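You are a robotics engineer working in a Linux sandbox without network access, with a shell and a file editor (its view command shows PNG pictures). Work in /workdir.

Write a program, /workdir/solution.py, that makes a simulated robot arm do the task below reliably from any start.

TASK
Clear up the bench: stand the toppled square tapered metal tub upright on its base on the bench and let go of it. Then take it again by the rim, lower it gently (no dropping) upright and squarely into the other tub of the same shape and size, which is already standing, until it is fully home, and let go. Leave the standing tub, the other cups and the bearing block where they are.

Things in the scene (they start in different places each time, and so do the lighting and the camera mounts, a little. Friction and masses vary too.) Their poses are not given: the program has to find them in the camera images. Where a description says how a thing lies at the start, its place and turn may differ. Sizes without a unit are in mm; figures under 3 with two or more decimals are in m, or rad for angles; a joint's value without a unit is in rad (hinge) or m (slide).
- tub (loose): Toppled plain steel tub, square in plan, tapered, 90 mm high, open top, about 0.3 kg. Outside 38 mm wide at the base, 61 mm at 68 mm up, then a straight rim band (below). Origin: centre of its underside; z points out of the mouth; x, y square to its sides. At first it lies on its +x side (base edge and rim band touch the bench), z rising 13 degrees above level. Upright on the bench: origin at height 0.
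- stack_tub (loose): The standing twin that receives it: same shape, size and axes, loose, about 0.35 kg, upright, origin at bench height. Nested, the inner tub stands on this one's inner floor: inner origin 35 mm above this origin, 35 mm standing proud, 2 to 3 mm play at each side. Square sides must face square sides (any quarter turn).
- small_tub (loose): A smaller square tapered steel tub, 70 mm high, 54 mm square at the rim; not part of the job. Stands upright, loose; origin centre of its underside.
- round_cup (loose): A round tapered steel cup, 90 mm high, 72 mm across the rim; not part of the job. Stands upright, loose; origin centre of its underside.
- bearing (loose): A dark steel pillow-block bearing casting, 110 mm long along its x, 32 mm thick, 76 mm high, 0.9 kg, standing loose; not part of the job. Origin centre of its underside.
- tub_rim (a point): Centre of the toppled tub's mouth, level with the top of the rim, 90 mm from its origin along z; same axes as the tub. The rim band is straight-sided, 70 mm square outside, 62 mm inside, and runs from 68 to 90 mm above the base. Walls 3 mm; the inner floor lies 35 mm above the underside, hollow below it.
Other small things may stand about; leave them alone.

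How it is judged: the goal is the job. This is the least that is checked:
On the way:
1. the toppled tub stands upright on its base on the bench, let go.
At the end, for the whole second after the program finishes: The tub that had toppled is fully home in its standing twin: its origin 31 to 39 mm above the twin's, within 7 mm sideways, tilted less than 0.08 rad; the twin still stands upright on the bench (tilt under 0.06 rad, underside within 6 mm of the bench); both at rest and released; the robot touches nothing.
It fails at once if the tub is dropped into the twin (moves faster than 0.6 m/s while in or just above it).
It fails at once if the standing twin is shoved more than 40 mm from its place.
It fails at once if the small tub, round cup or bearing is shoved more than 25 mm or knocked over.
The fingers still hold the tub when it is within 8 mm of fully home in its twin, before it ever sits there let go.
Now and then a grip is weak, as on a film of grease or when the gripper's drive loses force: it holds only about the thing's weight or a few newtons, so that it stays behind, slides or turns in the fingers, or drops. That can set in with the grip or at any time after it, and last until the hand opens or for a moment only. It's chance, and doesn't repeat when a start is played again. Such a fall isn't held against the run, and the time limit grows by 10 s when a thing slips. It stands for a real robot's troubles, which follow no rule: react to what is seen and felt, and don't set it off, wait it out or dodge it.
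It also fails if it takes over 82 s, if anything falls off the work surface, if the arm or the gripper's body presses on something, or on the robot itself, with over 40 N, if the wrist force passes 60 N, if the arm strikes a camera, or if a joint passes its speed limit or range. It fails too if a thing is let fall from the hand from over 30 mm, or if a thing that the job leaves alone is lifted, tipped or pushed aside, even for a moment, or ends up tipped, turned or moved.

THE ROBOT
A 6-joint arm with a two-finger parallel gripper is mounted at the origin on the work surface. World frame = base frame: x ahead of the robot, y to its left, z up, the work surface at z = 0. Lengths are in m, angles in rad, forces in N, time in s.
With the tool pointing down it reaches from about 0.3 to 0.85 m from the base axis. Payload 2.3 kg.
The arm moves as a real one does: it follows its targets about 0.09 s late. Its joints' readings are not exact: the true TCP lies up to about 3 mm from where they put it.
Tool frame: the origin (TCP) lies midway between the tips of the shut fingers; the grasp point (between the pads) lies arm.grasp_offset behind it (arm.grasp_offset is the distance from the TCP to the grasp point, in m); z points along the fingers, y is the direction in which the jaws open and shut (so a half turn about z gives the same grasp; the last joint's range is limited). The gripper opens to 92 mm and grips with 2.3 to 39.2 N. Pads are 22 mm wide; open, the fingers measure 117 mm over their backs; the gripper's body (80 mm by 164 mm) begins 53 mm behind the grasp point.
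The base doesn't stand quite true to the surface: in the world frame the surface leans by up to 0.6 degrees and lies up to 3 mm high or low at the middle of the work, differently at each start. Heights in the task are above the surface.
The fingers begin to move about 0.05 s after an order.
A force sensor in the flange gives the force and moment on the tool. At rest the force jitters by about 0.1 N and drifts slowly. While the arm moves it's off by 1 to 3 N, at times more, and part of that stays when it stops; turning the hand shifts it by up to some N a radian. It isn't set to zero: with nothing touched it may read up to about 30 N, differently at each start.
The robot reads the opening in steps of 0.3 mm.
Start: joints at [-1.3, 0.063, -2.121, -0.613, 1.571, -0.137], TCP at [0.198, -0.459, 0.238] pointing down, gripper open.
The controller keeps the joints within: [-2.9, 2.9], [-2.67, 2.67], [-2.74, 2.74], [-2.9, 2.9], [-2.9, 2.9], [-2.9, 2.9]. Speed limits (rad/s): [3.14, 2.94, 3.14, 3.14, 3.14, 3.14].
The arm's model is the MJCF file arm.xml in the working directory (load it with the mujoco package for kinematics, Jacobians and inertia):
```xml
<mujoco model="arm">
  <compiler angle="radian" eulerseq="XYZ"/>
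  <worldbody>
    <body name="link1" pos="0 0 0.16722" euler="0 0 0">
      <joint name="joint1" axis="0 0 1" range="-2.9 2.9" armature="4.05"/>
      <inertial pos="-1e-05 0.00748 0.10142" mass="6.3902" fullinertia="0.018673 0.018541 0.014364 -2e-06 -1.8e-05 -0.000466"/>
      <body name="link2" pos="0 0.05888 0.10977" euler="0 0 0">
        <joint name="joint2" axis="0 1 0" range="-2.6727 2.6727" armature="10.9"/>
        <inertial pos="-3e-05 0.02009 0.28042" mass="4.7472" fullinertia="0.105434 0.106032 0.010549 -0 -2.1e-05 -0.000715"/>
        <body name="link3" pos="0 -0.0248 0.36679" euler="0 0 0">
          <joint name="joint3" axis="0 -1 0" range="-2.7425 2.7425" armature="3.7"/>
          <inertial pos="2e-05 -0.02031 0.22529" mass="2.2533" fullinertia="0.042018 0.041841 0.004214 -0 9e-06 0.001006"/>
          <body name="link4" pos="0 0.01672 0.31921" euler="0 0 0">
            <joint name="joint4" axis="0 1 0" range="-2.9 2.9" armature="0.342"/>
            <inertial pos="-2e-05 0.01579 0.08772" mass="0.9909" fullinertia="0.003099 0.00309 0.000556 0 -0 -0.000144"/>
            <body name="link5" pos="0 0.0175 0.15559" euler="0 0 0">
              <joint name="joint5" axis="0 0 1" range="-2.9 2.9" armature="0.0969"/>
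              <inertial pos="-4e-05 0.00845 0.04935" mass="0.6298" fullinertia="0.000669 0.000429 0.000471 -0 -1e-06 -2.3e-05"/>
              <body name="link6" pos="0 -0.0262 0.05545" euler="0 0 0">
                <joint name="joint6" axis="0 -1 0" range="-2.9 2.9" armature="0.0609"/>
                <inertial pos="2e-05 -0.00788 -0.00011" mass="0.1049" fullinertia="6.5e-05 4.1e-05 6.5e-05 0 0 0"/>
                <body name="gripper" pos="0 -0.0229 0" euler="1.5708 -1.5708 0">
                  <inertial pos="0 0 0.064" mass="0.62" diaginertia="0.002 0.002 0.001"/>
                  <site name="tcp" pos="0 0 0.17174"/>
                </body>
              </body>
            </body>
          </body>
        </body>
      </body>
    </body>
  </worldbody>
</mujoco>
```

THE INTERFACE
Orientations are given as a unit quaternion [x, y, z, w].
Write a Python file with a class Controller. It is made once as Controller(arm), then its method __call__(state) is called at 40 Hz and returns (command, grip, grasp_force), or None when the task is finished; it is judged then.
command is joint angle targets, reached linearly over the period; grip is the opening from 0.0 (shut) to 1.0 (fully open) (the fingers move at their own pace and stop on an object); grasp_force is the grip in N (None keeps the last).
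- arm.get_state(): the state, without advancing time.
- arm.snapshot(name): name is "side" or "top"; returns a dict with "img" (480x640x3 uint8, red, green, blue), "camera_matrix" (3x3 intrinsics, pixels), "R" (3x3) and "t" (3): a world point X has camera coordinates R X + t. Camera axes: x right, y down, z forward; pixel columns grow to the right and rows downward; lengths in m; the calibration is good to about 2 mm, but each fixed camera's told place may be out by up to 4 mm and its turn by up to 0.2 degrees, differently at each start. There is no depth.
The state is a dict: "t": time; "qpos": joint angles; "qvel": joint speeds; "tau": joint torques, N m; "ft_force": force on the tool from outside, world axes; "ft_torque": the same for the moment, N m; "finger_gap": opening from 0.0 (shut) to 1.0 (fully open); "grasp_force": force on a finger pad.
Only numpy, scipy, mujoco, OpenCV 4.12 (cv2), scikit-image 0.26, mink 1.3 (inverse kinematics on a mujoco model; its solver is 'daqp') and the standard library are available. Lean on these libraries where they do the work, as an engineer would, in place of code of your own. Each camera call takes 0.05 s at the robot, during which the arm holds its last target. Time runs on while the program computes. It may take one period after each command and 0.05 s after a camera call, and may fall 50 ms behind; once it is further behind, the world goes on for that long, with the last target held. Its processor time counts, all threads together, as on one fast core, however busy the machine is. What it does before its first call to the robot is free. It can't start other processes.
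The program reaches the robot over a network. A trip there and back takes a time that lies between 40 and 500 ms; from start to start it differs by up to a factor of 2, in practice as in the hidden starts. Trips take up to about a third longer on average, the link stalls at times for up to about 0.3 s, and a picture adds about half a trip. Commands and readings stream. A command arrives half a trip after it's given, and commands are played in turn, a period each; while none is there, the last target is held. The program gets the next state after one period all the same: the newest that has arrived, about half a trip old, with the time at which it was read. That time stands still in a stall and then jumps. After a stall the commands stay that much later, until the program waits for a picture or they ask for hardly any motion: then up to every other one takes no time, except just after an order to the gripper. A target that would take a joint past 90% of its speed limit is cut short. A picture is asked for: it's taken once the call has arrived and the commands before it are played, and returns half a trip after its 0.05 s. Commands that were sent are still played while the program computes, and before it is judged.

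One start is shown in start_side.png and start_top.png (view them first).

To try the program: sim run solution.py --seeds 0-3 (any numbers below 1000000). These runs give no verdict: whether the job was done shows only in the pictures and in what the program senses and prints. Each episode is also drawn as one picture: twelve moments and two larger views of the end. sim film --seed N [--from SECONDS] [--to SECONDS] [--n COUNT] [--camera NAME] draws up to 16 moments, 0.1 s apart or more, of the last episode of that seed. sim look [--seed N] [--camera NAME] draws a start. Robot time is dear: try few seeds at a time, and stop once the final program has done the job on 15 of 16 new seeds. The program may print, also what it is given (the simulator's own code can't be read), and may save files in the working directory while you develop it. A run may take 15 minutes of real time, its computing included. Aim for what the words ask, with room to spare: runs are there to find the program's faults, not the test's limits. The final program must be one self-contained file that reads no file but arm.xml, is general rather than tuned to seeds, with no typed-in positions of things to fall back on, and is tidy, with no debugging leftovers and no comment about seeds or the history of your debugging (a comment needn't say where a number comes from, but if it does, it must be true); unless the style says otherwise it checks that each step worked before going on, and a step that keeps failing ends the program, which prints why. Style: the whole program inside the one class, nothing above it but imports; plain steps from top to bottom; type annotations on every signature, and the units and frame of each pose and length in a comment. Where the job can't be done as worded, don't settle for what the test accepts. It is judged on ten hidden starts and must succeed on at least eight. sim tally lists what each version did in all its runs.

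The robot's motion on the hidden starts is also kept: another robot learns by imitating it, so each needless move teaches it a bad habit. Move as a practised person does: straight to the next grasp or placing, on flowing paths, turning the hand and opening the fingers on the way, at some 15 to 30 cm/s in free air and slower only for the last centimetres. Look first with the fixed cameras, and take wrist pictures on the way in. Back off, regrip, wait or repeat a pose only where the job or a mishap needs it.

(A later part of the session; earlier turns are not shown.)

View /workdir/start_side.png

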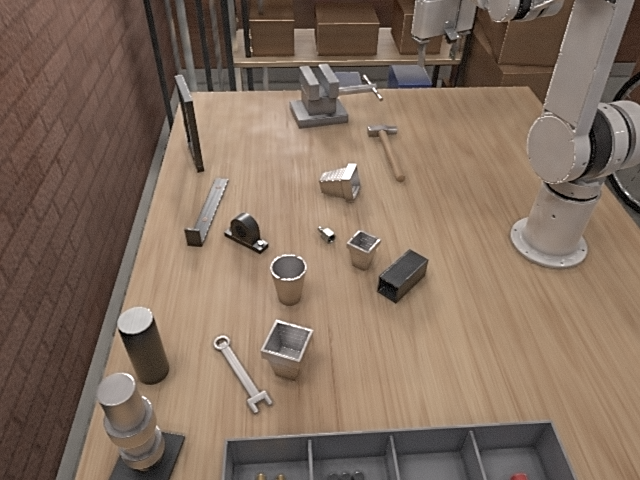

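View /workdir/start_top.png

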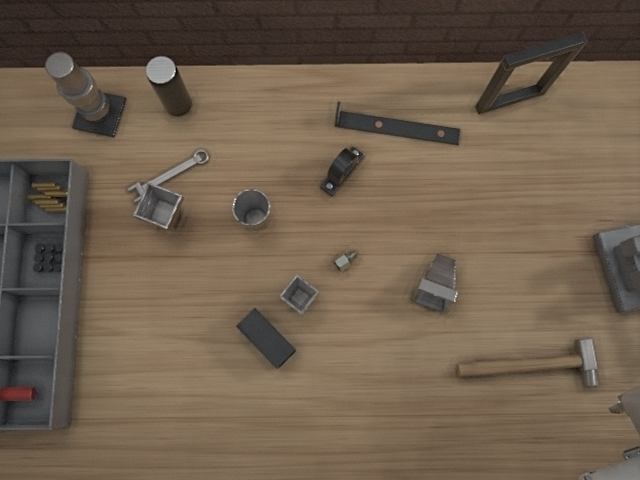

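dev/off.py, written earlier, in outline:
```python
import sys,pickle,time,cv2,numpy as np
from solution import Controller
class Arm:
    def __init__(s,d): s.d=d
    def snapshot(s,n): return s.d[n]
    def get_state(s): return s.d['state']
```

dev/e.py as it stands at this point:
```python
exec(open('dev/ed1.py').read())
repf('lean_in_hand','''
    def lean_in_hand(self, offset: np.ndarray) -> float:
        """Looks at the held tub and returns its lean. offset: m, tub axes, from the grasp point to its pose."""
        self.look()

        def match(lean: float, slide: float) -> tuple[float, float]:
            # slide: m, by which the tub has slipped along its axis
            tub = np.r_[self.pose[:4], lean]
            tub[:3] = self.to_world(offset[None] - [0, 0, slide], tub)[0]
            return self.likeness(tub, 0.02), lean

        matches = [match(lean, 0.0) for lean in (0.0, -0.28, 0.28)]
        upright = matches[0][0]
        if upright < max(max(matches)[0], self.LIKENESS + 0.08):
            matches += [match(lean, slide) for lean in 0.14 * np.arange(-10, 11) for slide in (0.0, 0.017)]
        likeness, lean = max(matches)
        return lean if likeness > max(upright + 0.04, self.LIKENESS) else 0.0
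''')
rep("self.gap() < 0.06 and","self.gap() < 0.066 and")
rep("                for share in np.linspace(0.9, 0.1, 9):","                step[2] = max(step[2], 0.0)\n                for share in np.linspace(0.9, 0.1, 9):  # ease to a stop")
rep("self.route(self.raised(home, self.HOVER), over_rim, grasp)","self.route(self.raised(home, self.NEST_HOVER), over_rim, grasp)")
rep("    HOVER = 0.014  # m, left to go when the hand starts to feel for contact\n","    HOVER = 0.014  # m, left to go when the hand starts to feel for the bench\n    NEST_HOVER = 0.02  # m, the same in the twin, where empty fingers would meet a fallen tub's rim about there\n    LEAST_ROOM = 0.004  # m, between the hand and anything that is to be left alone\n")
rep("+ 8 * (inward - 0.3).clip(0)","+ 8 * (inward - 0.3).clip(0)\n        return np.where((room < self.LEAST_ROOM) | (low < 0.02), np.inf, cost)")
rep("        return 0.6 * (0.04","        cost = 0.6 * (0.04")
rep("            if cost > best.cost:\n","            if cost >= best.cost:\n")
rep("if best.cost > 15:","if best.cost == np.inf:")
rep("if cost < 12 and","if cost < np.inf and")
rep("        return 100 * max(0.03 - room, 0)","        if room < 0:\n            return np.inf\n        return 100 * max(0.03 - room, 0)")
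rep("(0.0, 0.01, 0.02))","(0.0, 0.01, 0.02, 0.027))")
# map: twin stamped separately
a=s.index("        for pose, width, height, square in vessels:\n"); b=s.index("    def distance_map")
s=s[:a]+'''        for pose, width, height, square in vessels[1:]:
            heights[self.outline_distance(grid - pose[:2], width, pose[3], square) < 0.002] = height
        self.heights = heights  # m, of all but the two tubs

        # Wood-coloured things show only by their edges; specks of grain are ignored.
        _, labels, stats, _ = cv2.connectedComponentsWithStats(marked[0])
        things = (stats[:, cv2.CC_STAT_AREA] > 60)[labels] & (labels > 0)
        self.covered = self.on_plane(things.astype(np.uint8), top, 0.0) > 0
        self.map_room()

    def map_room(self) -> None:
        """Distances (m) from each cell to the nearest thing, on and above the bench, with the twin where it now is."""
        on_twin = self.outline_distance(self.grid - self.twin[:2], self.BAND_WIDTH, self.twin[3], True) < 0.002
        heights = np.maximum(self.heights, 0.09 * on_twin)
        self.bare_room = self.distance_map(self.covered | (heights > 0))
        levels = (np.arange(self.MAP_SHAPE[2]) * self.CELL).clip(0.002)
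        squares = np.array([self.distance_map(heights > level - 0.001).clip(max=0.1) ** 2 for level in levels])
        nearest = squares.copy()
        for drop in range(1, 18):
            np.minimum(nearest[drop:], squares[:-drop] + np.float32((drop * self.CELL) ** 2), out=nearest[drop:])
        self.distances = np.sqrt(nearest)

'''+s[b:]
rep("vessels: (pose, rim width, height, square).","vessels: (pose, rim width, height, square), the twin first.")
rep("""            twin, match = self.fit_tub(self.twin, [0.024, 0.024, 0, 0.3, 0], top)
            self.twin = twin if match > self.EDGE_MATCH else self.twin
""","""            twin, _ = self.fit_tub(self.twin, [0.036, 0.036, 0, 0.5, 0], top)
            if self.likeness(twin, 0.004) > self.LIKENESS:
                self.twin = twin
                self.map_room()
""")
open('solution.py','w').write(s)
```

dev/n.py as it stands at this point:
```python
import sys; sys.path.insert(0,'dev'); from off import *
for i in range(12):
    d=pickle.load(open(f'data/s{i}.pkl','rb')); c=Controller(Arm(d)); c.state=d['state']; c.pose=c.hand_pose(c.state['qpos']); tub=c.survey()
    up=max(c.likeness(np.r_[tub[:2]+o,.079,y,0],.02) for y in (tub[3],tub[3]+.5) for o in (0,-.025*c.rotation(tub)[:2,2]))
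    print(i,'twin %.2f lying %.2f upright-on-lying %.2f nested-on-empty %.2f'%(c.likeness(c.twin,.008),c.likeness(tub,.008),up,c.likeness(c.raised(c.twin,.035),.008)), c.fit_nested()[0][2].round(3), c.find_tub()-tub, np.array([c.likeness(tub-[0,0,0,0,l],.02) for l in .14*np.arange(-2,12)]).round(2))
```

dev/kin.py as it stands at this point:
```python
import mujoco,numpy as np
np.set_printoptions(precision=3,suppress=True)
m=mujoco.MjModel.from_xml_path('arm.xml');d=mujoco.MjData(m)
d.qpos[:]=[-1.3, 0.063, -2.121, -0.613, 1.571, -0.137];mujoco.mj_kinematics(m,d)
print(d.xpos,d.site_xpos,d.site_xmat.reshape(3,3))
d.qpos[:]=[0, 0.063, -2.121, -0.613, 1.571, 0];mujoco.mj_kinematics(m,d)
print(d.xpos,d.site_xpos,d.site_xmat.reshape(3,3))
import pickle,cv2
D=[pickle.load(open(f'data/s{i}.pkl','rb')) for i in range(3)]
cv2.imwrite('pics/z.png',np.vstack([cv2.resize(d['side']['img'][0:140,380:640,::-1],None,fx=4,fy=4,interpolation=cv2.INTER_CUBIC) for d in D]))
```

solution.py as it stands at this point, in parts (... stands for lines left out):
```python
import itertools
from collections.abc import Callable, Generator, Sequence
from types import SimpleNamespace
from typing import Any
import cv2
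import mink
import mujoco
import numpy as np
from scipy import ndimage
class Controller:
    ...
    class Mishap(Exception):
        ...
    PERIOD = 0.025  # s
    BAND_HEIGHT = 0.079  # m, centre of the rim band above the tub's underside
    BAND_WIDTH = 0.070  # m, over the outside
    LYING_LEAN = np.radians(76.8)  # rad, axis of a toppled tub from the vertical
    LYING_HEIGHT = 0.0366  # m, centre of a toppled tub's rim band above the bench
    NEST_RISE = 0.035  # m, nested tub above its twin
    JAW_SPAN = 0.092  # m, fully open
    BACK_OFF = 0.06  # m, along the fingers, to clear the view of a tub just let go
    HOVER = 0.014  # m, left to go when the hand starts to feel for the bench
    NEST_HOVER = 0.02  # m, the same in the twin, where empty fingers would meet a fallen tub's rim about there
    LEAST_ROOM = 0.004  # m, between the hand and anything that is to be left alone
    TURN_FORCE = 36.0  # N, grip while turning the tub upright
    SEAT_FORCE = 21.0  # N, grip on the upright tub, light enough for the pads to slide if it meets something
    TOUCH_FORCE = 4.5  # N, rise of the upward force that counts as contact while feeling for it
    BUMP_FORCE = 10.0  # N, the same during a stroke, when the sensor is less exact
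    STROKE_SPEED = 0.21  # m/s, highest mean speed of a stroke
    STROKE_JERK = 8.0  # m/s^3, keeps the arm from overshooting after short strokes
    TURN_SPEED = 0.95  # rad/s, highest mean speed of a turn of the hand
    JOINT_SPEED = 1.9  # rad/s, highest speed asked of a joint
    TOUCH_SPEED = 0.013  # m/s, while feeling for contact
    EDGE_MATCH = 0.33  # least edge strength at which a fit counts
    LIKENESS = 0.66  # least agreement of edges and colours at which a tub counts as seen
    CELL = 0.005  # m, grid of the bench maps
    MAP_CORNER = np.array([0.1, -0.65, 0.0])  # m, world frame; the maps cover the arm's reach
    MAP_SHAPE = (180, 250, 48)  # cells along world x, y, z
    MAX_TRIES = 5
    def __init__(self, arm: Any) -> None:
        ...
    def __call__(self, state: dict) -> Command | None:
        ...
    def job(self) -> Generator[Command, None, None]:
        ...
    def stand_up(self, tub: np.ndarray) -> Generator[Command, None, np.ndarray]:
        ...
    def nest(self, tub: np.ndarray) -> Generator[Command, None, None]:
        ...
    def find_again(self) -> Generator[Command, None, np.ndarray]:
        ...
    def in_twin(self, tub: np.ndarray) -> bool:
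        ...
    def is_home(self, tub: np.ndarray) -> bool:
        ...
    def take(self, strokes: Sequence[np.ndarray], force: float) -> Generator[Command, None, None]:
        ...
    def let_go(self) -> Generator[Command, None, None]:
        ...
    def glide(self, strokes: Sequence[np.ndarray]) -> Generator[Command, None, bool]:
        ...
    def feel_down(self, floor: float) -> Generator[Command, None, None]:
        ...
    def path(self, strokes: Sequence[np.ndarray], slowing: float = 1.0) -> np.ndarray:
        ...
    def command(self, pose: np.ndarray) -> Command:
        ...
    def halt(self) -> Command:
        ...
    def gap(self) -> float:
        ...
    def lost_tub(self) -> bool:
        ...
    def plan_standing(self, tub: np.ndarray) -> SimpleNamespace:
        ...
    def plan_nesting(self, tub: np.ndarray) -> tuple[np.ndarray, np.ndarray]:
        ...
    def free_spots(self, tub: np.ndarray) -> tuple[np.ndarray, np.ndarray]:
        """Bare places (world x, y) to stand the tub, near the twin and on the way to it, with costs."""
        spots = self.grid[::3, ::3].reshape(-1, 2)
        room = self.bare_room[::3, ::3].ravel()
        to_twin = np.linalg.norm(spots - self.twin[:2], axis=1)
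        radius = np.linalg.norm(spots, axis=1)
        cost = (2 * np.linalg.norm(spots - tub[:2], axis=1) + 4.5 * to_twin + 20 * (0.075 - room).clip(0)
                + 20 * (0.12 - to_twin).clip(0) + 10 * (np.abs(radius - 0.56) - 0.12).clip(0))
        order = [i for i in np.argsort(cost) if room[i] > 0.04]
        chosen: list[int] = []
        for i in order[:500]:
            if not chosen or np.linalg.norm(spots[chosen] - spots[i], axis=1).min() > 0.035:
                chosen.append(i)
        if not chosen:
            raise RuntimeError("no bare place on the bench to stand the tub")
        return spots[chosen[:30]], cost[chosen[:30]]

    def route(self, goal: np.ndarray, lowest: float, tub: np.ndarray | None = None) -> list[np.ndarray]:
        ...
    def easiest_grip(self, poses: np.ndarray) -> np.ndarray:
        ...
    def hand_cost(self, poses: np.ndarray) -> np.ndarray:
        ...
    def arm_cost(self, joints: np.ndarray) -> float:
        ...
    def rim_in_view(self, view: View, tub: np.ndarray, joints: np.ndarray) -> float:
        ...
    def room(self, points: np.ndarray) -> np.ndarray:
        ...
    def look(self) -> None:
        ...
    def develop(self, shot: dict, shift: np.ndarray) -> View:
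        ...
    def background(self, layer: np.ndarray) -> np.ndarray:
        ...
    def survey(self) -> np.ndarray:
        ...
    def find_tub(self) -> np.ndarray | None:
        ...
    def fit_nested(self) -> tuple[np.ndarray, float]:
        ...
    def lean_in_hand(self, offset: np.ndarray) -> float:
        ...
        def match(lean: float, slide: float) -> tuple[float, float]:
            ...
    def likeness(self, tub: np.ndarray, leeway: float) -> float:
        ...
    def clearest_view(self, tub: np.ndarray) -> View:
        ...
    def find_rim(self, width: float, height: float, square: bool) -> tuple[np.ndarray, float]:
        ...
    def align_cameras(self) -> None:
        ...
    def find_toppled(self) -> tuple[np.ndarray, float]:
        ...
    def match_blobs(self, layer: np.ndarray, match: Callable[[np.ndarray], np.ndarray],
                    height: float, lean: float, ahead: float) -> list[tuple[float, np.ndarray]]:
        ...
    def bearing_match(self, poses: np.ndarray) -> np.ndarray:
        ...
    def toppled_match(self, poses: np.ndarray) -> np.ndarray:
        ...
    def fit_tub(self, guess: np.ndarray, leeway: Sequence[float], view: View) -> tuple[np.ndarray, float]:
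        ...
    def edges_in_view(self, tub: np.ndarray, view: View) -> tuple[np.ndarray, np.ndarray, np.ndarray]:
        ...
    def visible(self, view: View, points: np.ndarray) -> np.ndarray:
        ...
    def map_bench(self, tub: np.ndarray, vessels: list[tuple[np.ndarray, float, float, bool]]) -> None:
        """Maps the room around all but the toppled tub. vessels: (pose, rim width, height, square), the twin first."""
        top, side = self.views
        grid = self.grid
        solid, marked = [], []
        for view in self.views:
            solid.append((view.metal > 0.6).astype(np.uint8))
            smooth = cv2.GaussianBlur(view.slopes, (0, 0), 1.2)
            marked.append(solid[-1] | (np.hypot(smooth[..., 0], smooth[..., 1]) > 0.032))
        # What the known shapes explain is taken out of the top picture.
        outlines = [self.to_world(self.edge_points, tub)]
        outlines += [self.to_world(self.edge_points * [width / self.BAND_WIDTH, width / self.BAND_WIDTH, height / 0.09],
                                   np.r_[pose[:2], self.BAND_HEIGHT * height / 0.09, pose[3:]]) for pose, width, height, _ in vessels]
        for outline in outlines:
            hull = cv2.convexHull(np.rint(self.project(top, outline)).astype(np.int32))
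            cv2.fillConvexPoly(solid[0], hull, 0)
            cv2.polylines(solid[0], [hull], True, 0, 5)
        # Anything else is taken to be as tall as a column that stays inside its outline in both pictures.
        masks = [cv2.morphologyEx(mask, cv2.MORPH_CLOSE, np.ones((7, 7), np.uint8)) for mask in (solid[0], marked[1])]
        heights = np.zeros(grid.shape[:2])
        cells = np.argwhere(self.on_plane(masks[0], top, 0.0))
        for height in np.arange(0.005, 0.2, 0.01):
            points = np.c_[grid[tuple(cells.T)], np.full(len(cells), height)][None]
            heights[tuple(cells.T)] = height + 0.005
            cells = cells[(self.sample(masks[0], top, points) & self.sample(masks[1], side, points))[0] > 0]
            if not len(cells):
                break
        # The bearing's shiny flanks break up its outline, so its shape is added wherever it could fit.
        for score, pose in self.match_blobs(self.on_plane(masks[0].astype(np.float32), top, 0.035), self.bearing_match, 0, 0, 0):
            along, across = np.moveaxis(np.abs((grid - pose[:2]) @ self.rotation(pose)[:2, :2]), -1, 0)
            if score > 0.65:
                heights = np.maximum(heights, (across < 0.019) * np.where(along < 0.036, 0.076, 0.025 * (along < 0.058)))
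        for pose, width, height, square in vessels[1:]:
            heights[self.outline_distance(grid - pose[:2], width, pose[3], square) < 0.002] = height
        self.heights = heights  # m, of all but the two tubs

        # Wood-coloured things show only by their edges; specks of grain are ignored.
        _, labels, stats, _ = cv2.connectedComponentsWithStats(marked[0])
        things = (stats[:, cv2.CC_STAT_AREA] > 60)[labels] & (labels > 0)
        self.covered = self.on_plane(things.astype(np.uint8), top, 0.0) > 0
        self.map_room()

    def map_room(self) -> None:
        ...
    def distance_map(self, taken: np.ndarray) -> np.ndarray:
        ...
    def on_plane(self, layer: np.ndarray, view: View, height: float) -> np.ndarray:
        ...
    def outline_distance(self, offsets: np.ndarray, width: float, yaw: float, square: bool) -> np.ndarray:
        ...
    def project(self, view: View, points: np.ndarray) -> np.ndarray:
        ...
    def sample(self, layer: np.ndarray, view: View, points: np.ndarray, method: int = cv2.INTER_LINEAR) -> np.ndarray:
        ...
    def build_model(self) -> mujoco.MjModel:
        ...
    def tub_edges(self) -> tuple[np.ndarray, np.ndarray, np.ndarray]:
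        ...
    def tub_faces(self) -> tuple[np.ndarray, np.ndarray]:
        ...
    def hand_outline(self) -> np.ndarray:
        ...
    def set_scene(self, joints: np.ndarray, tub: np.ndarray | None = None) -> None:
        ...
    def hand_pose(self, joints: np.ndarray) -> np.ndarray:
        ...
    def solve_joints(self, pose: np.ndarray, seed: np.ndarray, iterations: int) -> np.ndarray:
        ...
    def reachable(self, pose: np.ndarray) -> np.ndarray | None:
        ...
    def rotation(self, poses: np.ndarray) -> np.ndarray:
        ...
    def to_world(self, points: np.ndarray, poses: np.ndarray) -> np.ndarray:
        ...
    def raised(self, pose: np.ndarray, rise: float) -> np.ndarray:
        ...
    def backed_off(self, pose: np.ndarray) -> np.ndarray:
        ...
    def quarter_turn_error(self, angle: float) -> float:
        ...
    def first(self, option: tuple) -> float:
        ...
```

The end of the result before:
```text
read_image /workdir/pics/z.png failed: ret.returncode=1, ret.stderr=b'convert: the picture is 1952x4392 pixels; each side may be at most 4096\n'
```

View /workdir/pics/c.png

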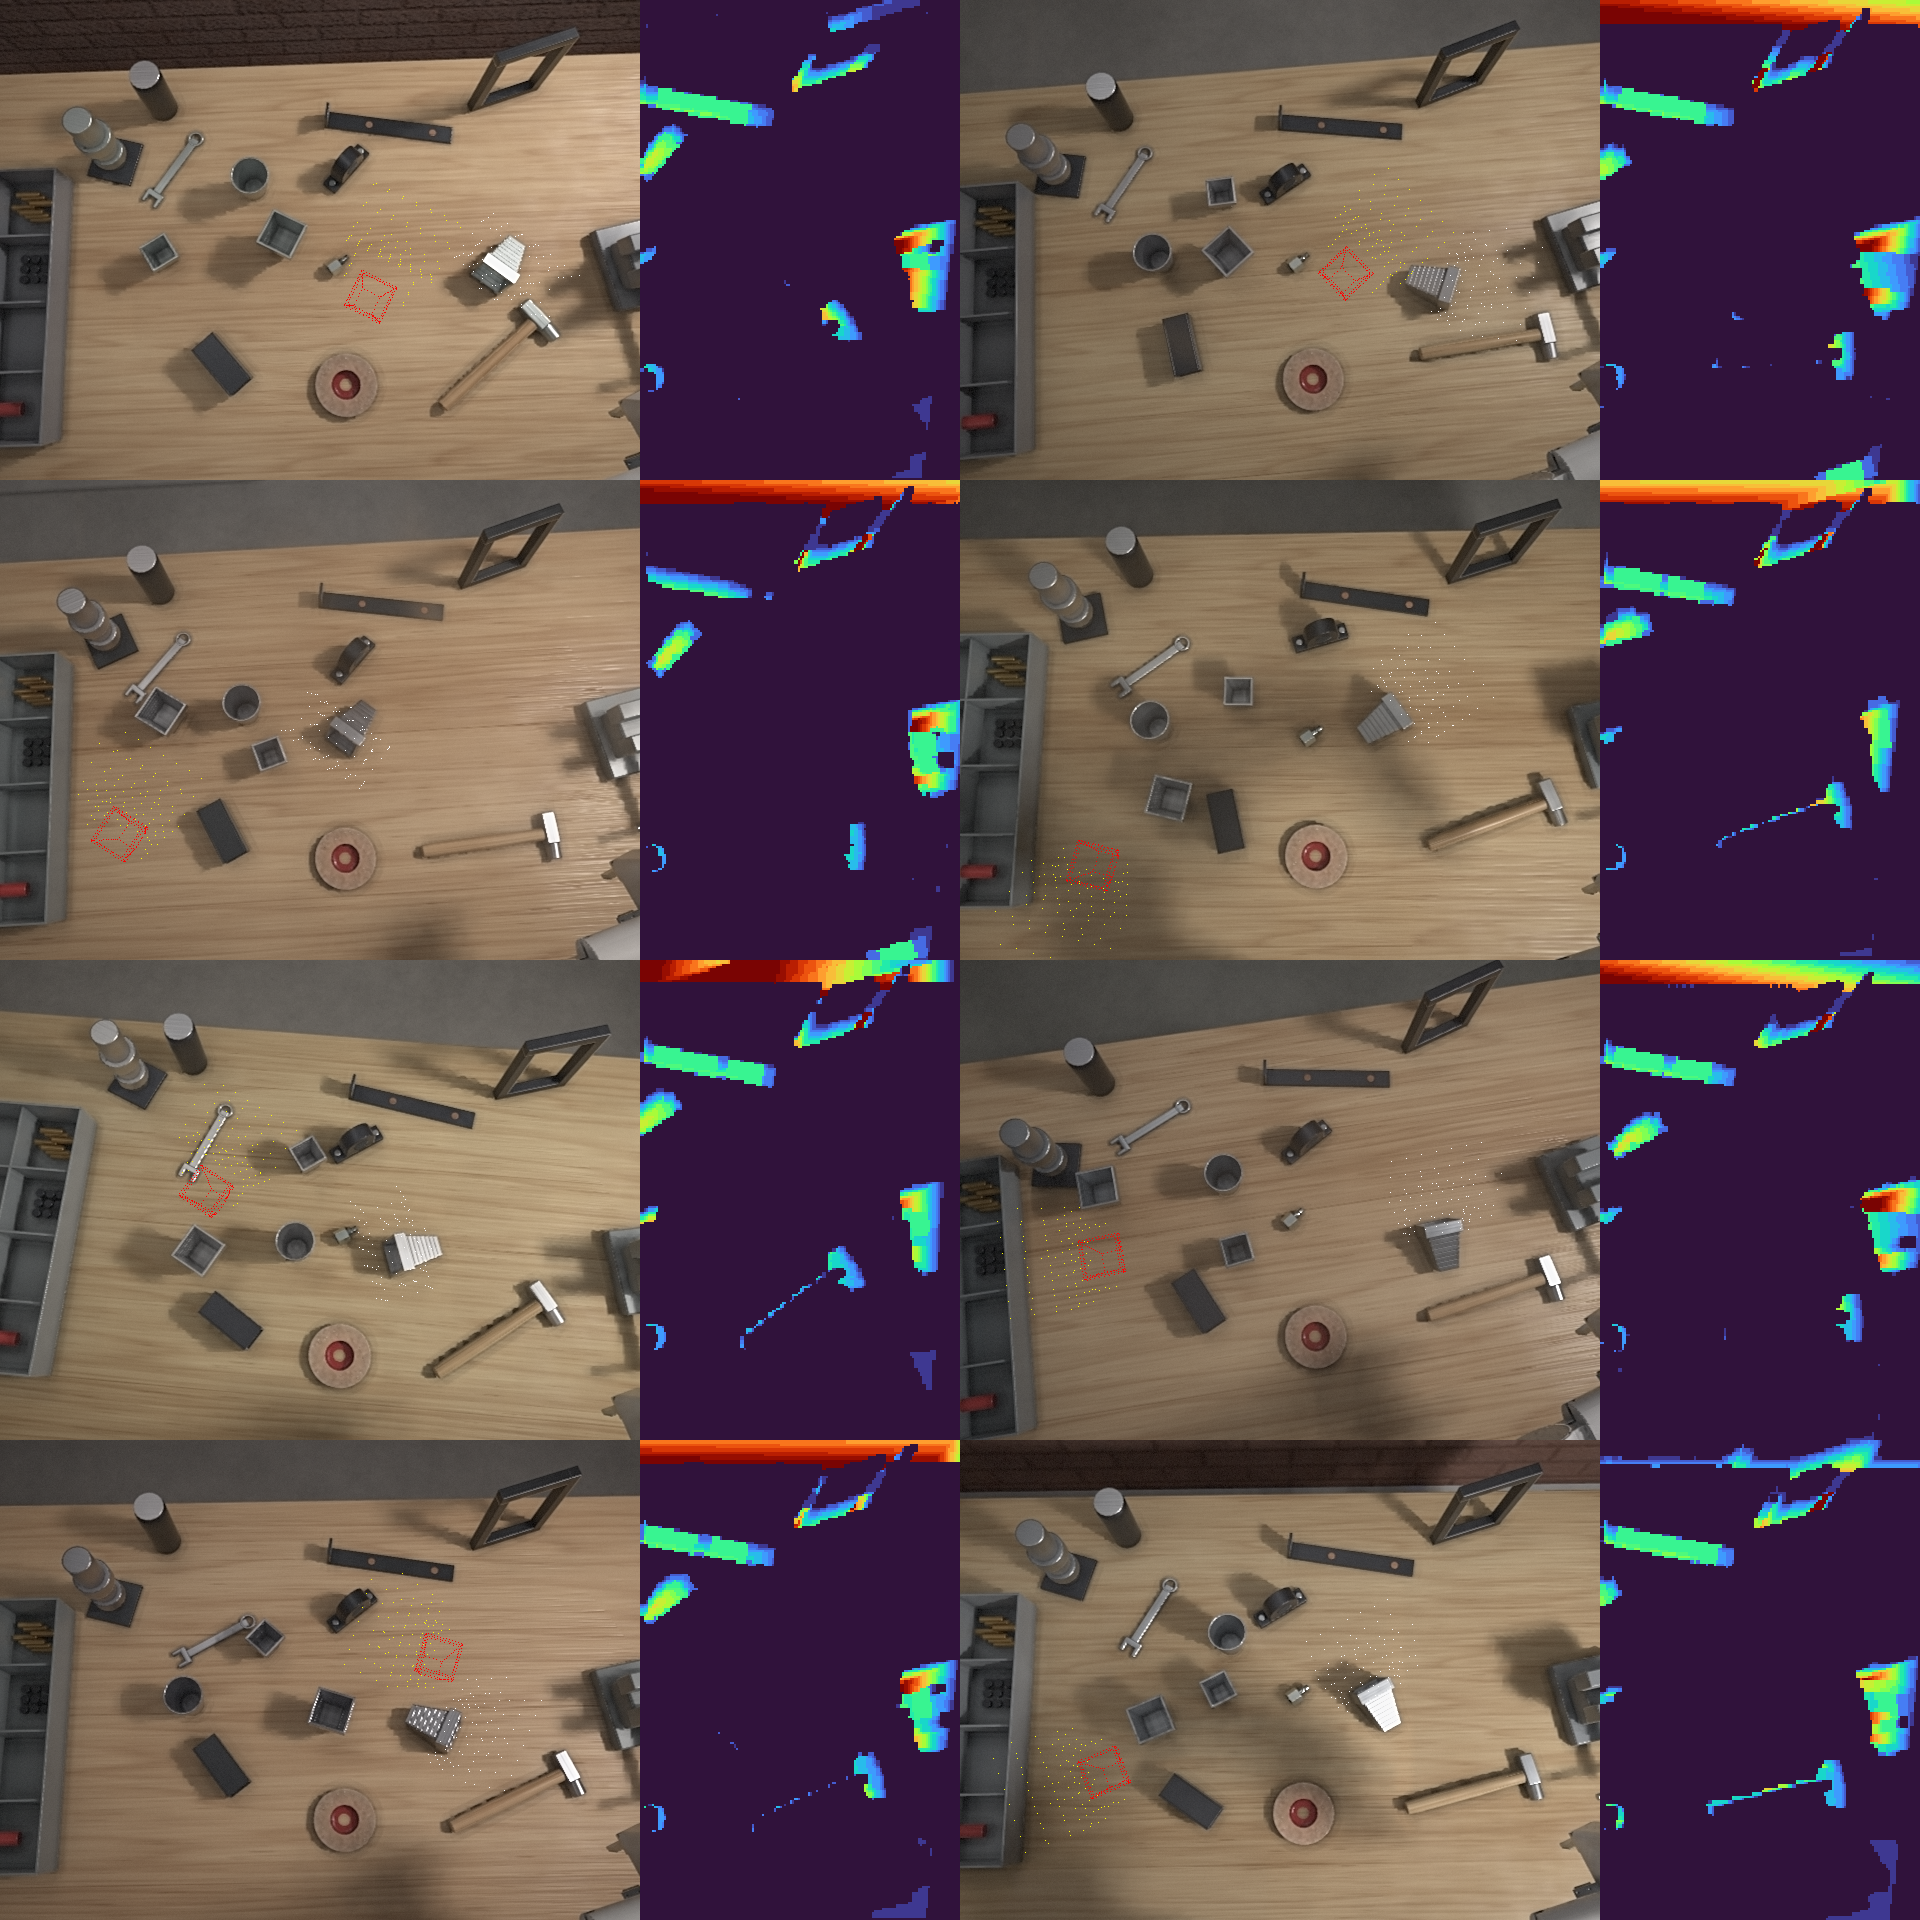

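```bash
cd /workdir; cat > dev/e.py <<'E'
exec(open('dev/ed1.py').read())
rep("        # Anything else is taken","        solid[0] = cv2.morphologyEx(solid[0], cv2.MORPH_OPEN, np.ones((3, 3), np.uint8))  # thin shadows are not things\n        # Anything else is taken")
rep("        # The bearing's shiny","        heights = np.maximum(ndimage.grey_opening(heights, 3), heights.clip(max=0.03))  # nor are thin spikes\n        # The bearing's shiny")
rep("2 * np.linalg.norm(spots - tub[:2], axis=1) + 4.5 * to_twin","3.5 * np.linalg.norm(spots - tub[:2], axis=1) + 5 * to_twin")
open('solution.py','w').write(s)
E
python dev/e.py
cat > dev/full.py <<'E'
import sys; sys.path.insert(0,'dev'); from off import *
ims=[]
for i in range(48):
    d=pickle.load(open(f'data/s{i}.pkl','rb')); c=Controller(Arm(d)); c.state=d['state']; c.joints=c.state['qpos']; c.pose=c.hand_pose(c.joints); tub=c.survey(); p=c.plan_standing(tub)
    ims.append(np.hstack([crop(c,d,x,0,32,2) for x in (tub,c.twin)]))
    st=dict(hand=1,arm=1,z=1,lim=9,err=0,T=0,sp=0)
    def go(strokes):
        q=c.joints
        for cmd in c.glide(strokes):
            st['sp']=max(st['sp'],np.abs(cmd[0]-q).max()/.025); q=cmd[0]
            c.set_scene(q); L=np.array([c.scene.body(n).xpos for n in('link4','link5','link6')]); L=np.r_[L,[L[0]-.07*c.scene.joint('joint4').xaxis]]
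            st['arm']=min(st['arm'],c.room(L).min()); st['z']=min(st['z'],L[:,2].min()); st['hand']=min(st['hand'],c.room(c.to_world(c.hand_points,c.pose)).min())
            st['lim']=min(st['lim'],(c.model.jnt_range[:,1]-np.abs(q)).min()); st['err']=max(st['err'],np.abs(c.hand_pose(q)-c.pose)[:3].max()); st['T']+=.025
    y0=c.pose[3]
    go(c.route(p.pick,.13)); r=c.route(c.raised(p.place,.014),.13,p.lying); go(r); go([p.place]); go([c.backed_off(p.place)])
    g,h=c.plan_nesting(p.stand); go([g]); r2=c.route(c.raised(h,.02),.194,g); go(r2)
    print(i,'cost %.1f rise %.3f turn %.1f %.1f %.1f h %.2f %.2f detour %.2f'%(p.cost,p.pick[2]-.0366,p.pick[3]-y0,p.place[3]-p.pick[3],g[3]-p.place[3],r[0][2],r2[0][2],np.linalg.norm((p.pick-p.place)[:2])+np.linalg.norm((h-p.place)[:2])-np.linalg.norm((h-p.pick)[:2])),' '.join('%s %.3f'%kv for kv in st.items()))
cv2.imwrite('pics/z.png',np.vstack([np.hstack(ims[i:i+6]) for i in range(0,48,6)]))
E
OMP_NUM_THREADS=1 python dev/full.py
```

View /workdir/pics/z.png

```text
0 cost 3.1 rise 0.010 turn -0.8 0.8 0.0 h 0.13 0.19 detour 0.01 hand 0.033 arm 0.100 z 0.156 lim 0.622 err 0.000 T 8.600 sp 1.799
1 cost 3.3 rise 0.026 turn 0.6 2.0 0.0 h 0.13 0.19 detour 0.05 hand 0.018 arm 0.100 z 0.190 lim 0.487 err 0.000 T 10.400 sp 1.901
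2 cost 2.3 rise 0.000 turn -0.6 0.2 0.0 h 0.13 0.19 detour 0.06 hand 0.040 arm 0.100 z 0.192 lim 0.444 err 0.000 T 9.375 sp 1.899
3 cost 3.2 rise 0.000 turn 0.3 -0.3 0.0 h 0.13 0.19 detour 0.07 hand 0.041 arm 0.100 z 0.168 lim 0.231 err 0.000 T 11.400 sp 1.901
4 cost 2.1 rise 0.000 turn 1.6 -1.5 0.0 h 0.13 0.19 detour 0.00 hand 0.041 arm 0.100 z 0.179 lim 0.340 err 0.000 T 10.375 sp 1.901
5 cost 2.7 rise 0.000 turn 0.1 -0.3 0.0 h 0.13 0.19 detour 0.00 hand 0.041 arm 0.100 z 0.145 lim 0.477 err 0.000 T 10.225 sp 1.900
6 cost 2.0 rise 0.000 turn -0.1 -0.6 0.0 h 0.13 0.21 detour 0.03 hand 0.040 arm 0.100 z 0.172 lim 0.127 err 0.000 T 8.925 sp 1.900
7 cost 2.8 rise 0.000 turn 1.3 -0.5 0.0 h 0.13 0.19 detour 0.06 hand 0.035 arm 0.100 z 0.168 lim 0.358 err 0.000 T 11.700 sp 1.901
8 cost 5.5 rise 0.026 turn -0.4 0.6 0.0 h 0.19 0.19 detour 0.29 hand 0.011 arm 0.093 z 0.180 lim 0.545 err 0.000 T 9.475 sp 1.809
9 cost 3.5 rise 0.000 turn -0.3 2.2 0.0 h 0.13 0.19 detour 0.02 hand 0.041 arm 0.100 z 0.177 lim 0.521 err 0.000 T 10.675 sp 1.900
10 cost 2.9 rise 0.000 turn -0.0 -0.7 0.0 h 0.13 0.19 detour 0.00 hand 0.035 arm 0.100 z 0.192 lim 0.621 err 0.000 T 8.975 sp 1.900
11 cost 2.6 rise 0.000 turn -0.4 -0.5 0.0 h 0.13 0.19 detour 0.01 hand 0.041 arm 0.100 z 0.160 lim 0.225 err 0.000 T 8.750 sp 1.786
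12 cost 2.0 rise 0.000 turn -1.0 0.3 0.0 h 0.13 0.19 detour 0.00 hand 0.018 arm 0.100 z 0.190 lim 0.354 err 0.000 T 9.175 sp 1.747
13 cost 3.8 rise 0.010 turn 0.6 2.5 0.0 h 0.15 0.19 detour 0.06 hand 0.023 arm 0.100 z 0.168 lim 0.135 err 0.000 T 12.325 sp 1.901
14 cost 2.3 rise 0.000 turn 0.6 0.2 0.0 h 0.13 0.19 detour 0.04 hand 0.038 arm 0.100 z 0.168 lim 0.402 err 0.000 T 10.725 sp 1.901
15 cost 2.6 rise 0.000 turn 0.9 -1.5 0.0 h 0.13 0.19 detour 0.12 hand 0.041 arm 0.100 z 0.168 lim 0.243 err 0.000 T 10.350 sp 1.901
16 cost 2.3 rise 0.000 turn -1.3 0.3 0.0 h 0.13 0.19 detour 0.05 hand 0.031 arm 0.100 z 0.192 lim 0.406 err 0.000 T 9.125 sp 1.900
17 cost 3.8 rise 0.000 turn 1.8 -1.7 0.0 h 0.15 0.19 detour 0.04 hand 0.041 arm 0.100 z 0.190 lim 0.452 err 0.000 T 10.175 sp 1.899
18 cost 3.0 rise 0.000 turn -1.5 1.5 0.0 h 0.13 0.19 detour 0.02 hand 0.031 arm 0.100 z 0.190 lim 0.221 err 0.000 T 10.775 sp 1.901
19 cost 1.5 rise 0.000 turn 0.5 -0.7 0.0 h 0.13 0.19 detour 0.04 hand 0.043 arm 0.100 z 0.168 lim 0.277 err 0.000 T 10.075 sp 1.901
20 cost 3.1 rise 0.000 turn 2.0 -1.9 0.0 h 0.13 0.19 detour 0.07 hand 0.041 arm 0.100 z 0.192 lim 0.150 err 0.000 T 10.725 sp 1.900
21 cost 3.0 rise 0.000 turn -1.0 0.8 0.0 h 0.13 0.19 detour 0.11 hand 0.040 arm 0.100 z 0.177 lim 0.125 err 0.000 T 9.175 sp 1.808
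22 cost 3.0 rise 0.000 turn 1.5 -1.6 0.0 h 0.13 0.19 detour 0.18 hand 0.041 arm 0.100 z 0.168 lim 0.279 err 0.000 T 11.025 sp 1.900
23 cost 2.8 rise 0.000 turn -1.2 1.0 0.0 h 0.13 0.19 detour 0.11 hand 0.041 arm 0.100 z 0.192 lim 0.253 err 0.000 T 10.300 sp 1.900
24 cost 4.1 rise 0.026 turn 2.3 -0.5 0.0 h 0.13 0.19 detour 0.02 hand 0.025 arm 0.100 z 0.190 lim 0.423 err 0.000 T 10.400 sp 1.900
25 cost 2.3 rise 0.000 turn 1.5 0.5 0.0 h 0.13 0.19 detour 0.01 hand 0.041 arm 0.100 z 0.177 lim 0.621 err 0.000 T 8.950 sp 1.899
26 cost 2.9 rise 0.000 turn 0.0 0.7 0.0 h 0.13 0.19 detour 0.00 hand 0.037 arm 0.100 z 0.145 lim 0.417 err 0.000 T 10.775 sp 1.901
27 cost 3.4 rise 0.000 turn -0.4 -0.7 0.0 h 0.13 0.19 detour 0.07 hand 0.030 arm 0.036 z 0.168 lim 0.291 err 0.000 T 10.525 sp 1.900
28 cost 2.4 rise 0.000 turn -0.5 0.2 0.0 h 0.13 0.19 detour 0.20 hand 0.040 arm 0.100 z 0.190 lim 0.253 err 0.000 T 10.125 sp 1.901
29 cost 2.7 rise 0.000 turn 0.0 -0.1 0.0 h 0.19 0.19 detour 0.06 hand 0.021 arm 0.100 z 0.165 lim 0.044 err 0.000 T 9.300 sp 1.901
30 cost 3.1 rise 0.000 turn 0.2 -0.8 0.0 h 0.13 0.25 detour 0.03 hand 0.041 arm 0.067 z 0.192 lim 0.264 err 0.000 T 10.050 sp 1.900
31 cost 2.8 rise 0.000 turn -0.1 0.7 0.0 h 0.17 0.19 detour 0.13 hand 0.021 arm 0.035 z 0.175 lim 0.210 err 0.000 T 10.250 sp 1.902
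32 cost 3.0 rise 0.010 turn -1.4 0.9 0.0 h 0.13 0.19 detour 0.12 hand 0.025 arm 0.100 z 0.190 lim 0.257 err 0.000 T 9.350 sp 1.820
33 cost 2.6 rise 0.000 turn -1.3 1.3 0.0 h 0.13 0.19 detour 0.08 hand 0.041 arm 0.100 z 0.190 lim 0.243 err 0.000 T 10.525 sp 1.902
34 cost 2.4 rise 0.000 turn -0.6 -0.4 0.0 h 0.13 0.19 detour 0.10 hand 0.037 arm 0.100 z 0.168 lim 0.168 err 0.000 T 10.825 sp 1.901
35 cost 1.4 rise 0.000 turn -0.5 -0.2 0.0 h 0.13 0.19 detour 0.01 hand 0.041 arm 0.100 z 0.183 lim 0.317 err 0.000 T 8.650 sp 1.863
36 cost 3.6 rise 0.000 turn 1.2 1.6 0.0 h 0.13 0.19 detour 0.01 hand 0.041 arm 0.100 z 0.190 lim 0.305 err 0.000 T 10.325 sp 1.901
37 cost 2.8 rise 0.000 turn 1.7 -1.3 0.0 h 0.13 0.19 detour 0.07 hand 0.043 arm 0.084 z 0.190 lim 0.417 err 0.000 T 10.850 sp 1.902
38 cost 2.3 rise 0.000 turn 1.4 0.4 0.0 h 0.13 0.19 detour 0.10 hand 0.041 arm 0.100 z 0.177 lim 0.221 err 0.000 T 9.450 sp 1.900
39 cost 2.1 rise 0.000 turn -1.0 -0.0 0.0 h 0.13 0.21 detour 0.00 hand 0.041 arm 0.100 z 0.192 lim 0.496 err 0.000 T 8.600 sp 1.813
40 cost 3.3 rise 0.000 turn 2.2 -2.2 0.0 h 0.13 0.19 detour 0.00 hand 0.041 arm 0.100 z 0.192 lim 0.488 err 0.000 T 10.725 sp 1.900
41 cost 3.0 rise 0.000 turn 0.5 0.1 0.0 h 0.13 0.19 detour 0.11 hand 0.037 arm 0.100 z 0.168 lim 0.177 err 0.000 T 11.700 sp 1.900
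42 cost 3.8 rise 0.000 turn 0.5 2.1 0.0 h 0.13 0.19 detour 0.12 hand 0.022 arm 0.100 z 0.145 lim 0.204 err 0.000 T 14.375 sp 1.902
43 cost 2.5 rise 0.000 turn -0.9 0.1 0.0 h 0.13 0.19 detour 0.13 hand 0.041 arm 0.100 z 0.192 lim 0.418 err 0.000 T 8.250 sp 1.780
44 cost 3.3 rise 0.010 turn 1.6 -1.0 0.0 h 0.19 0.19 detour 0.15 hand 0.005 arm 0.096 z 0.185 lim 0.323 err 0.000 T 10.075 sp 1.902
45 cost 3.5 rise 0.000 turn 1.8 -2.3 0.0 h 0.13 0.19 detour 0.00 hand 0.041 arm 0.100 z 0.190 lim 0.475 err 0.000 T 10.325 sp 1.901
46 cost 3.5 rise 0.000 turn 2.2 -1.9 0.0 h 0.13 0.19 detour 0.02 hand 0.029 arm 0.059 z 0.190 lim 0.253 err 0.000 T 10.975 sp 1.900
47 cost 3.9 rise 0.026 turn 0.5 0.2 0.0 h 0.13 0.19 detour 0.01 hand 0.018 arm 0.100 z 0.145 lim 0.358 err 0.000 T 10.375 sp 1.901
```

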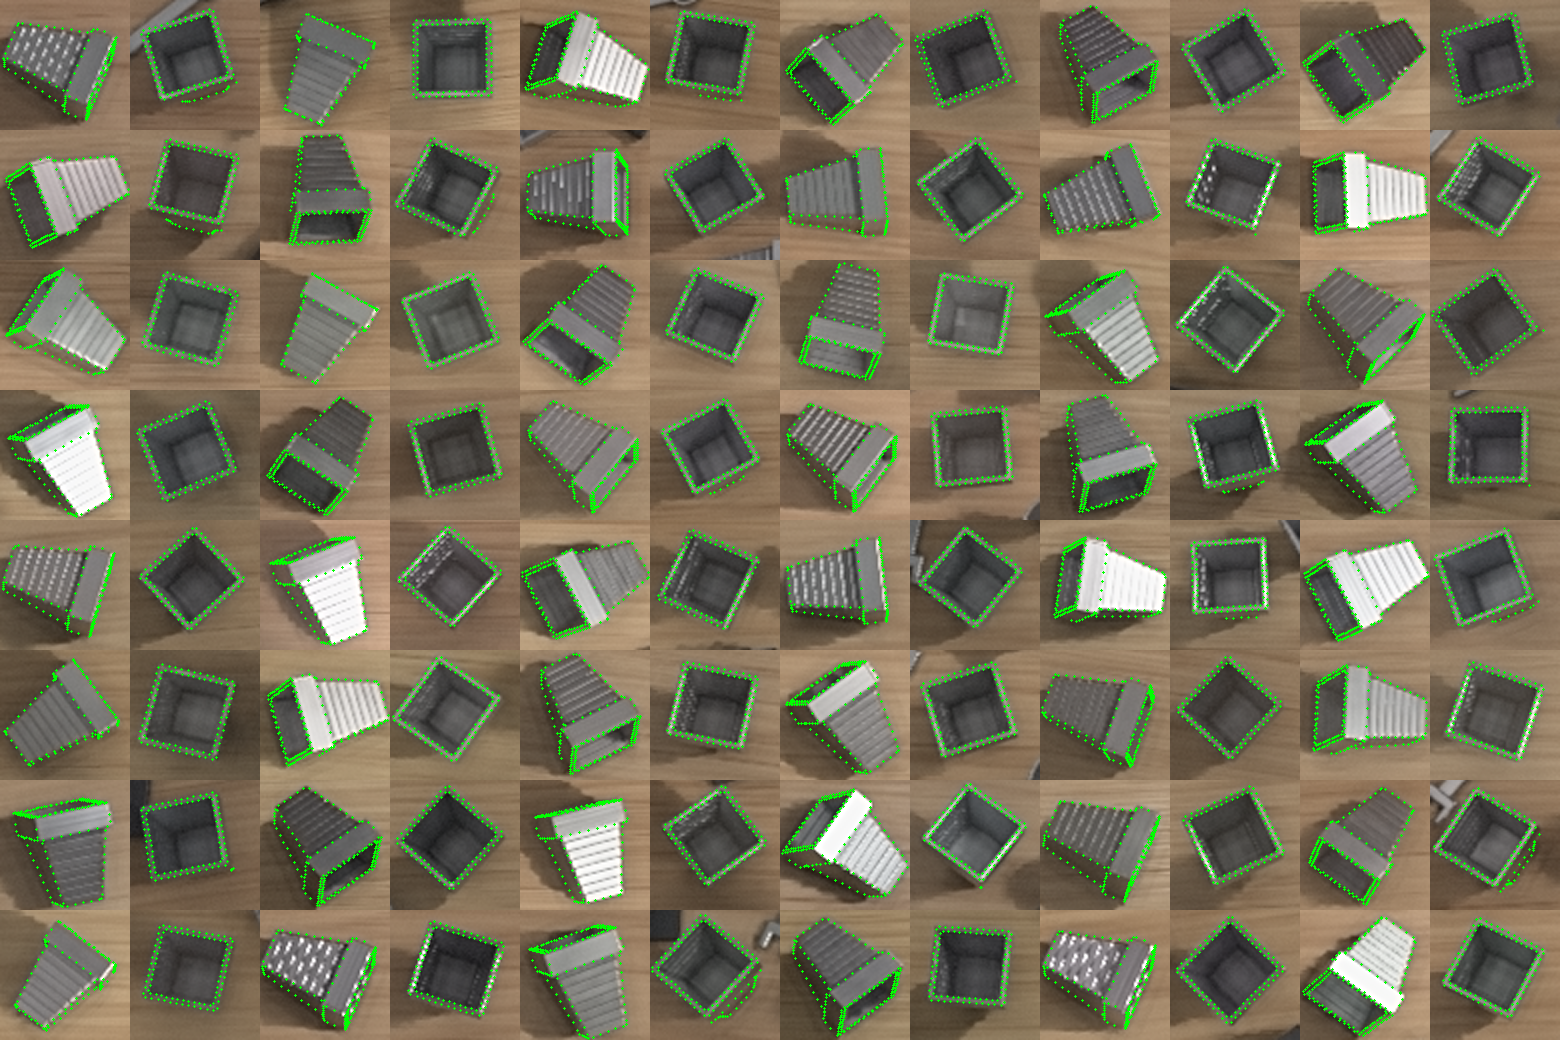

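```bash
cd /workdir; cat > dev/q.py <<'E'
import sys; sys.path.insert(0,'dev'); from off import *
for i in map(int,sys.argv[1:]):
    d=pickle.load(open(f'data/s{i}.pkl','rb')); c=Controller(Arm(d)); c.state=d['state']; c.joints=c.state['qpos']; c.pose=c.hand_pose(c.joints); tub=c.survey(); p=c.plan_standing(tub); rec=[]
    def go(k,strokes):
        for cmd in c.glide(strokes):
            q=cmd[0]; c.set_scene(q); L=np.array([c.scene.body(n).xpos for n in('link4','link5','link6')]); L=np.r_[L,[L[0]-.07*c.scene.joint('joint4').xaxis]]
            H=c.to_world(c.hand_points,c.pose); r=c.room(H); a=c.room(L); m=c.model.jnt_range[:,1]-np.abs(q)
            rec.append(((m.min(),k,m.argmin(),q,c.pose),(r.min(),k,H[r.argmin()],c.pose),(a.min(),k,L[a.argmin()])))
    go(0,c.route(p.pick,.13)); go(1,c.route(c.raised(p.place,.014),.13,p.lying)); go(2,[p.place]); go(3,[c.backed_off(p.place)])
    g,h=c.plan_nesting(p.stand); go(4,[g]); go(5,c.route(c.raised(h,.02),.194,g))
    print(i,p.pick,p.place)
    for j in range(3): print('   ',*min((r[j] for r in rec),key=lambda x:x[0]))
E
python dev/q.py 29 6 21 13 20 44 27 31 24 46
```

```text
29 [ 0.414 -0.129  0.037 -1.119 -0.419] [ 0.625  0.22   0.079 -1.176  0.922]
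    0.04428166561426572 0 2 [-0.577  0.407 -2.698 -1.817  1.401  0.527] [ 0.367 -0.2    0.156 -1.129 -0.329]
    0.021213204 3 [0.588 0.096 0.105] [ 0.63   0.209  0.088 -1.176  0.922]
    0.1 0 [ 0.125 -0.26   0.459]
6 [ 0.433 -0.158  0.037 -1.253 -0.419] [ 0.61  -0.11   0.079 -1.823  0.922]
    0.12743999551584428 0 2 [-0.647  0.35  -2.615 -1.653  1.404  0.561] [ 0.37  -0.238  0.162 -1.229 -0.307]
    0.040265143 2 [ 0.671 -0.109  0.082] [ 0.61  -0.11   0.081 -1.823  0.922]
    0.1 0 [ 0.125 -0.26   0.459]
21 [ 0.535 -0.197  0.037 -2.207  0.559] [ 0.415 -0.125  0.079 -1.44  -0.782]
    0.12513280222108225 4 2 [-0.067  0.687 -2.617 -1.891  0.906  1.318] [ 0.41  -0.089  0.116 -1.44  -0.681]
    0.040311288 5 [0.518 0.12  0.127] [ 0.575  0.139  0.138 -1.44   0.   ]
    0.1 0 [ 0.125 -0.26   0.459]
13 [ 0.599 -0.166  0.046 -0.54   0.279] [ 0.434  0.001  0.079  1.94  -1.061]
    0.13494376291090937 3 5 [-0.521  0.553 -1.725  0.24   2.153 -2.765] [ 0.452 -0.048  0.108  1.94  -1.061]
    0.023245411 0 [ 0.687 -0.123  0.087] [ 0.599 -0.166  0.047 -0.54   0.279]
    0.1 0 [ 0.125 -0.26   0.459]
20 [ 0.432 -0.181  0.037  0.802 -0.559] [ 0.61  -0.11   0.079 -1.126  0.782]
    0.14954208349738973 0 2 [-0.956  0.254 -2.593 -1.441  1.921 -1.12 ] [ 0.36  -0.267  0.167  0.193 -0.385]
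    0.04080869 5 [0.677 0.134 0.127] [ 0.62   0.119  0.139 -1.126  0.   ]
    0.1 0 [ 0.125 -0.26   0.459]
44 [ 0.508 -0.175  0.046  0.411  0.559] [ 0.467  0.316  0.079 -0.634 -0.782]
    0.32332710025121036 1 2 [ 0.244  0.342 -2.419 -1.486  1.401  0.507] [ 0.481  0.154  0.19  -0.289 -0.339]
    0.005 5 [0.664 0.357 0.187] [ 0.605  0.299  0.134 -0.634  0.   ]
    0.09619148 2 [0.252 0.2   0.187]
27 [ 0.555 -0.271  0.037 -1.515  0.279] [ 0.43  -0.14   0.079 -2.225 -1.061]
    0.29083721726285106 4 2 [-0.466  0.488 -2.452 -1.368  1.571  1.759] [ 0.43  -0.14   0.079 -2.225  0.   ]
    0.029732136 0 [ 0.496 -0.261  0.032] [ 0.555 -0.271  0.04  -1.515  0.279]
    0.03569314 5 [0.351 0.118 0.393]
31 [ 0.483 -0.145  0.037 -1.242 -0.419] [ 0.595  0.19   0.079 -0.504  0.922]
    0.21008461870960327 0 2 [-0.665  0.3   -2.532 -1.497  1.429  0.533] [ 0.385 -0.253  0.171 -1.215 -0.274]
    0.020615527 5 [0.378 0.166 0.187] [ 0.453  0.219  0.134 -0.504  0.   ]
    0.035355337 5 [0.352 0.134 0.401]
24 [ 0.44  -0.317  0.063  1.131 -0.419] [ 0.541 -0.138  0.079  0.662  0.922]
    0.42346685379198634 0 2 [-1.103  0.205 -2.319 -1.056  1.743 -1.03 ] [ 0.314 -0.391  0.192 -0.064 -0.2  ]
    0.025 0 [ 0.385 -0.297  0.052] [ 0.44  -0.317  0.067  1.131 -0.419]
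    0.1 0 [ 0.125 -0.26   0.459]
46 [ 0.502 -0.293  0.037  1.021 -0.419] [ 0.43  -0.095  0.079 -0.877  0.922]
    0.25295750232005343 4 2 [-0.373  0.478 -2.49  -1.396  1.571  0.503] [ 0.43  -0.095  0.079 -0.877  0.   ]
    0.028969 5 [0.385 0.152 0.191] [ 0.474  0.173  0.138 -0.877  0.   ]
    0.058868226 5 [0.407 0.099 0.403]
```

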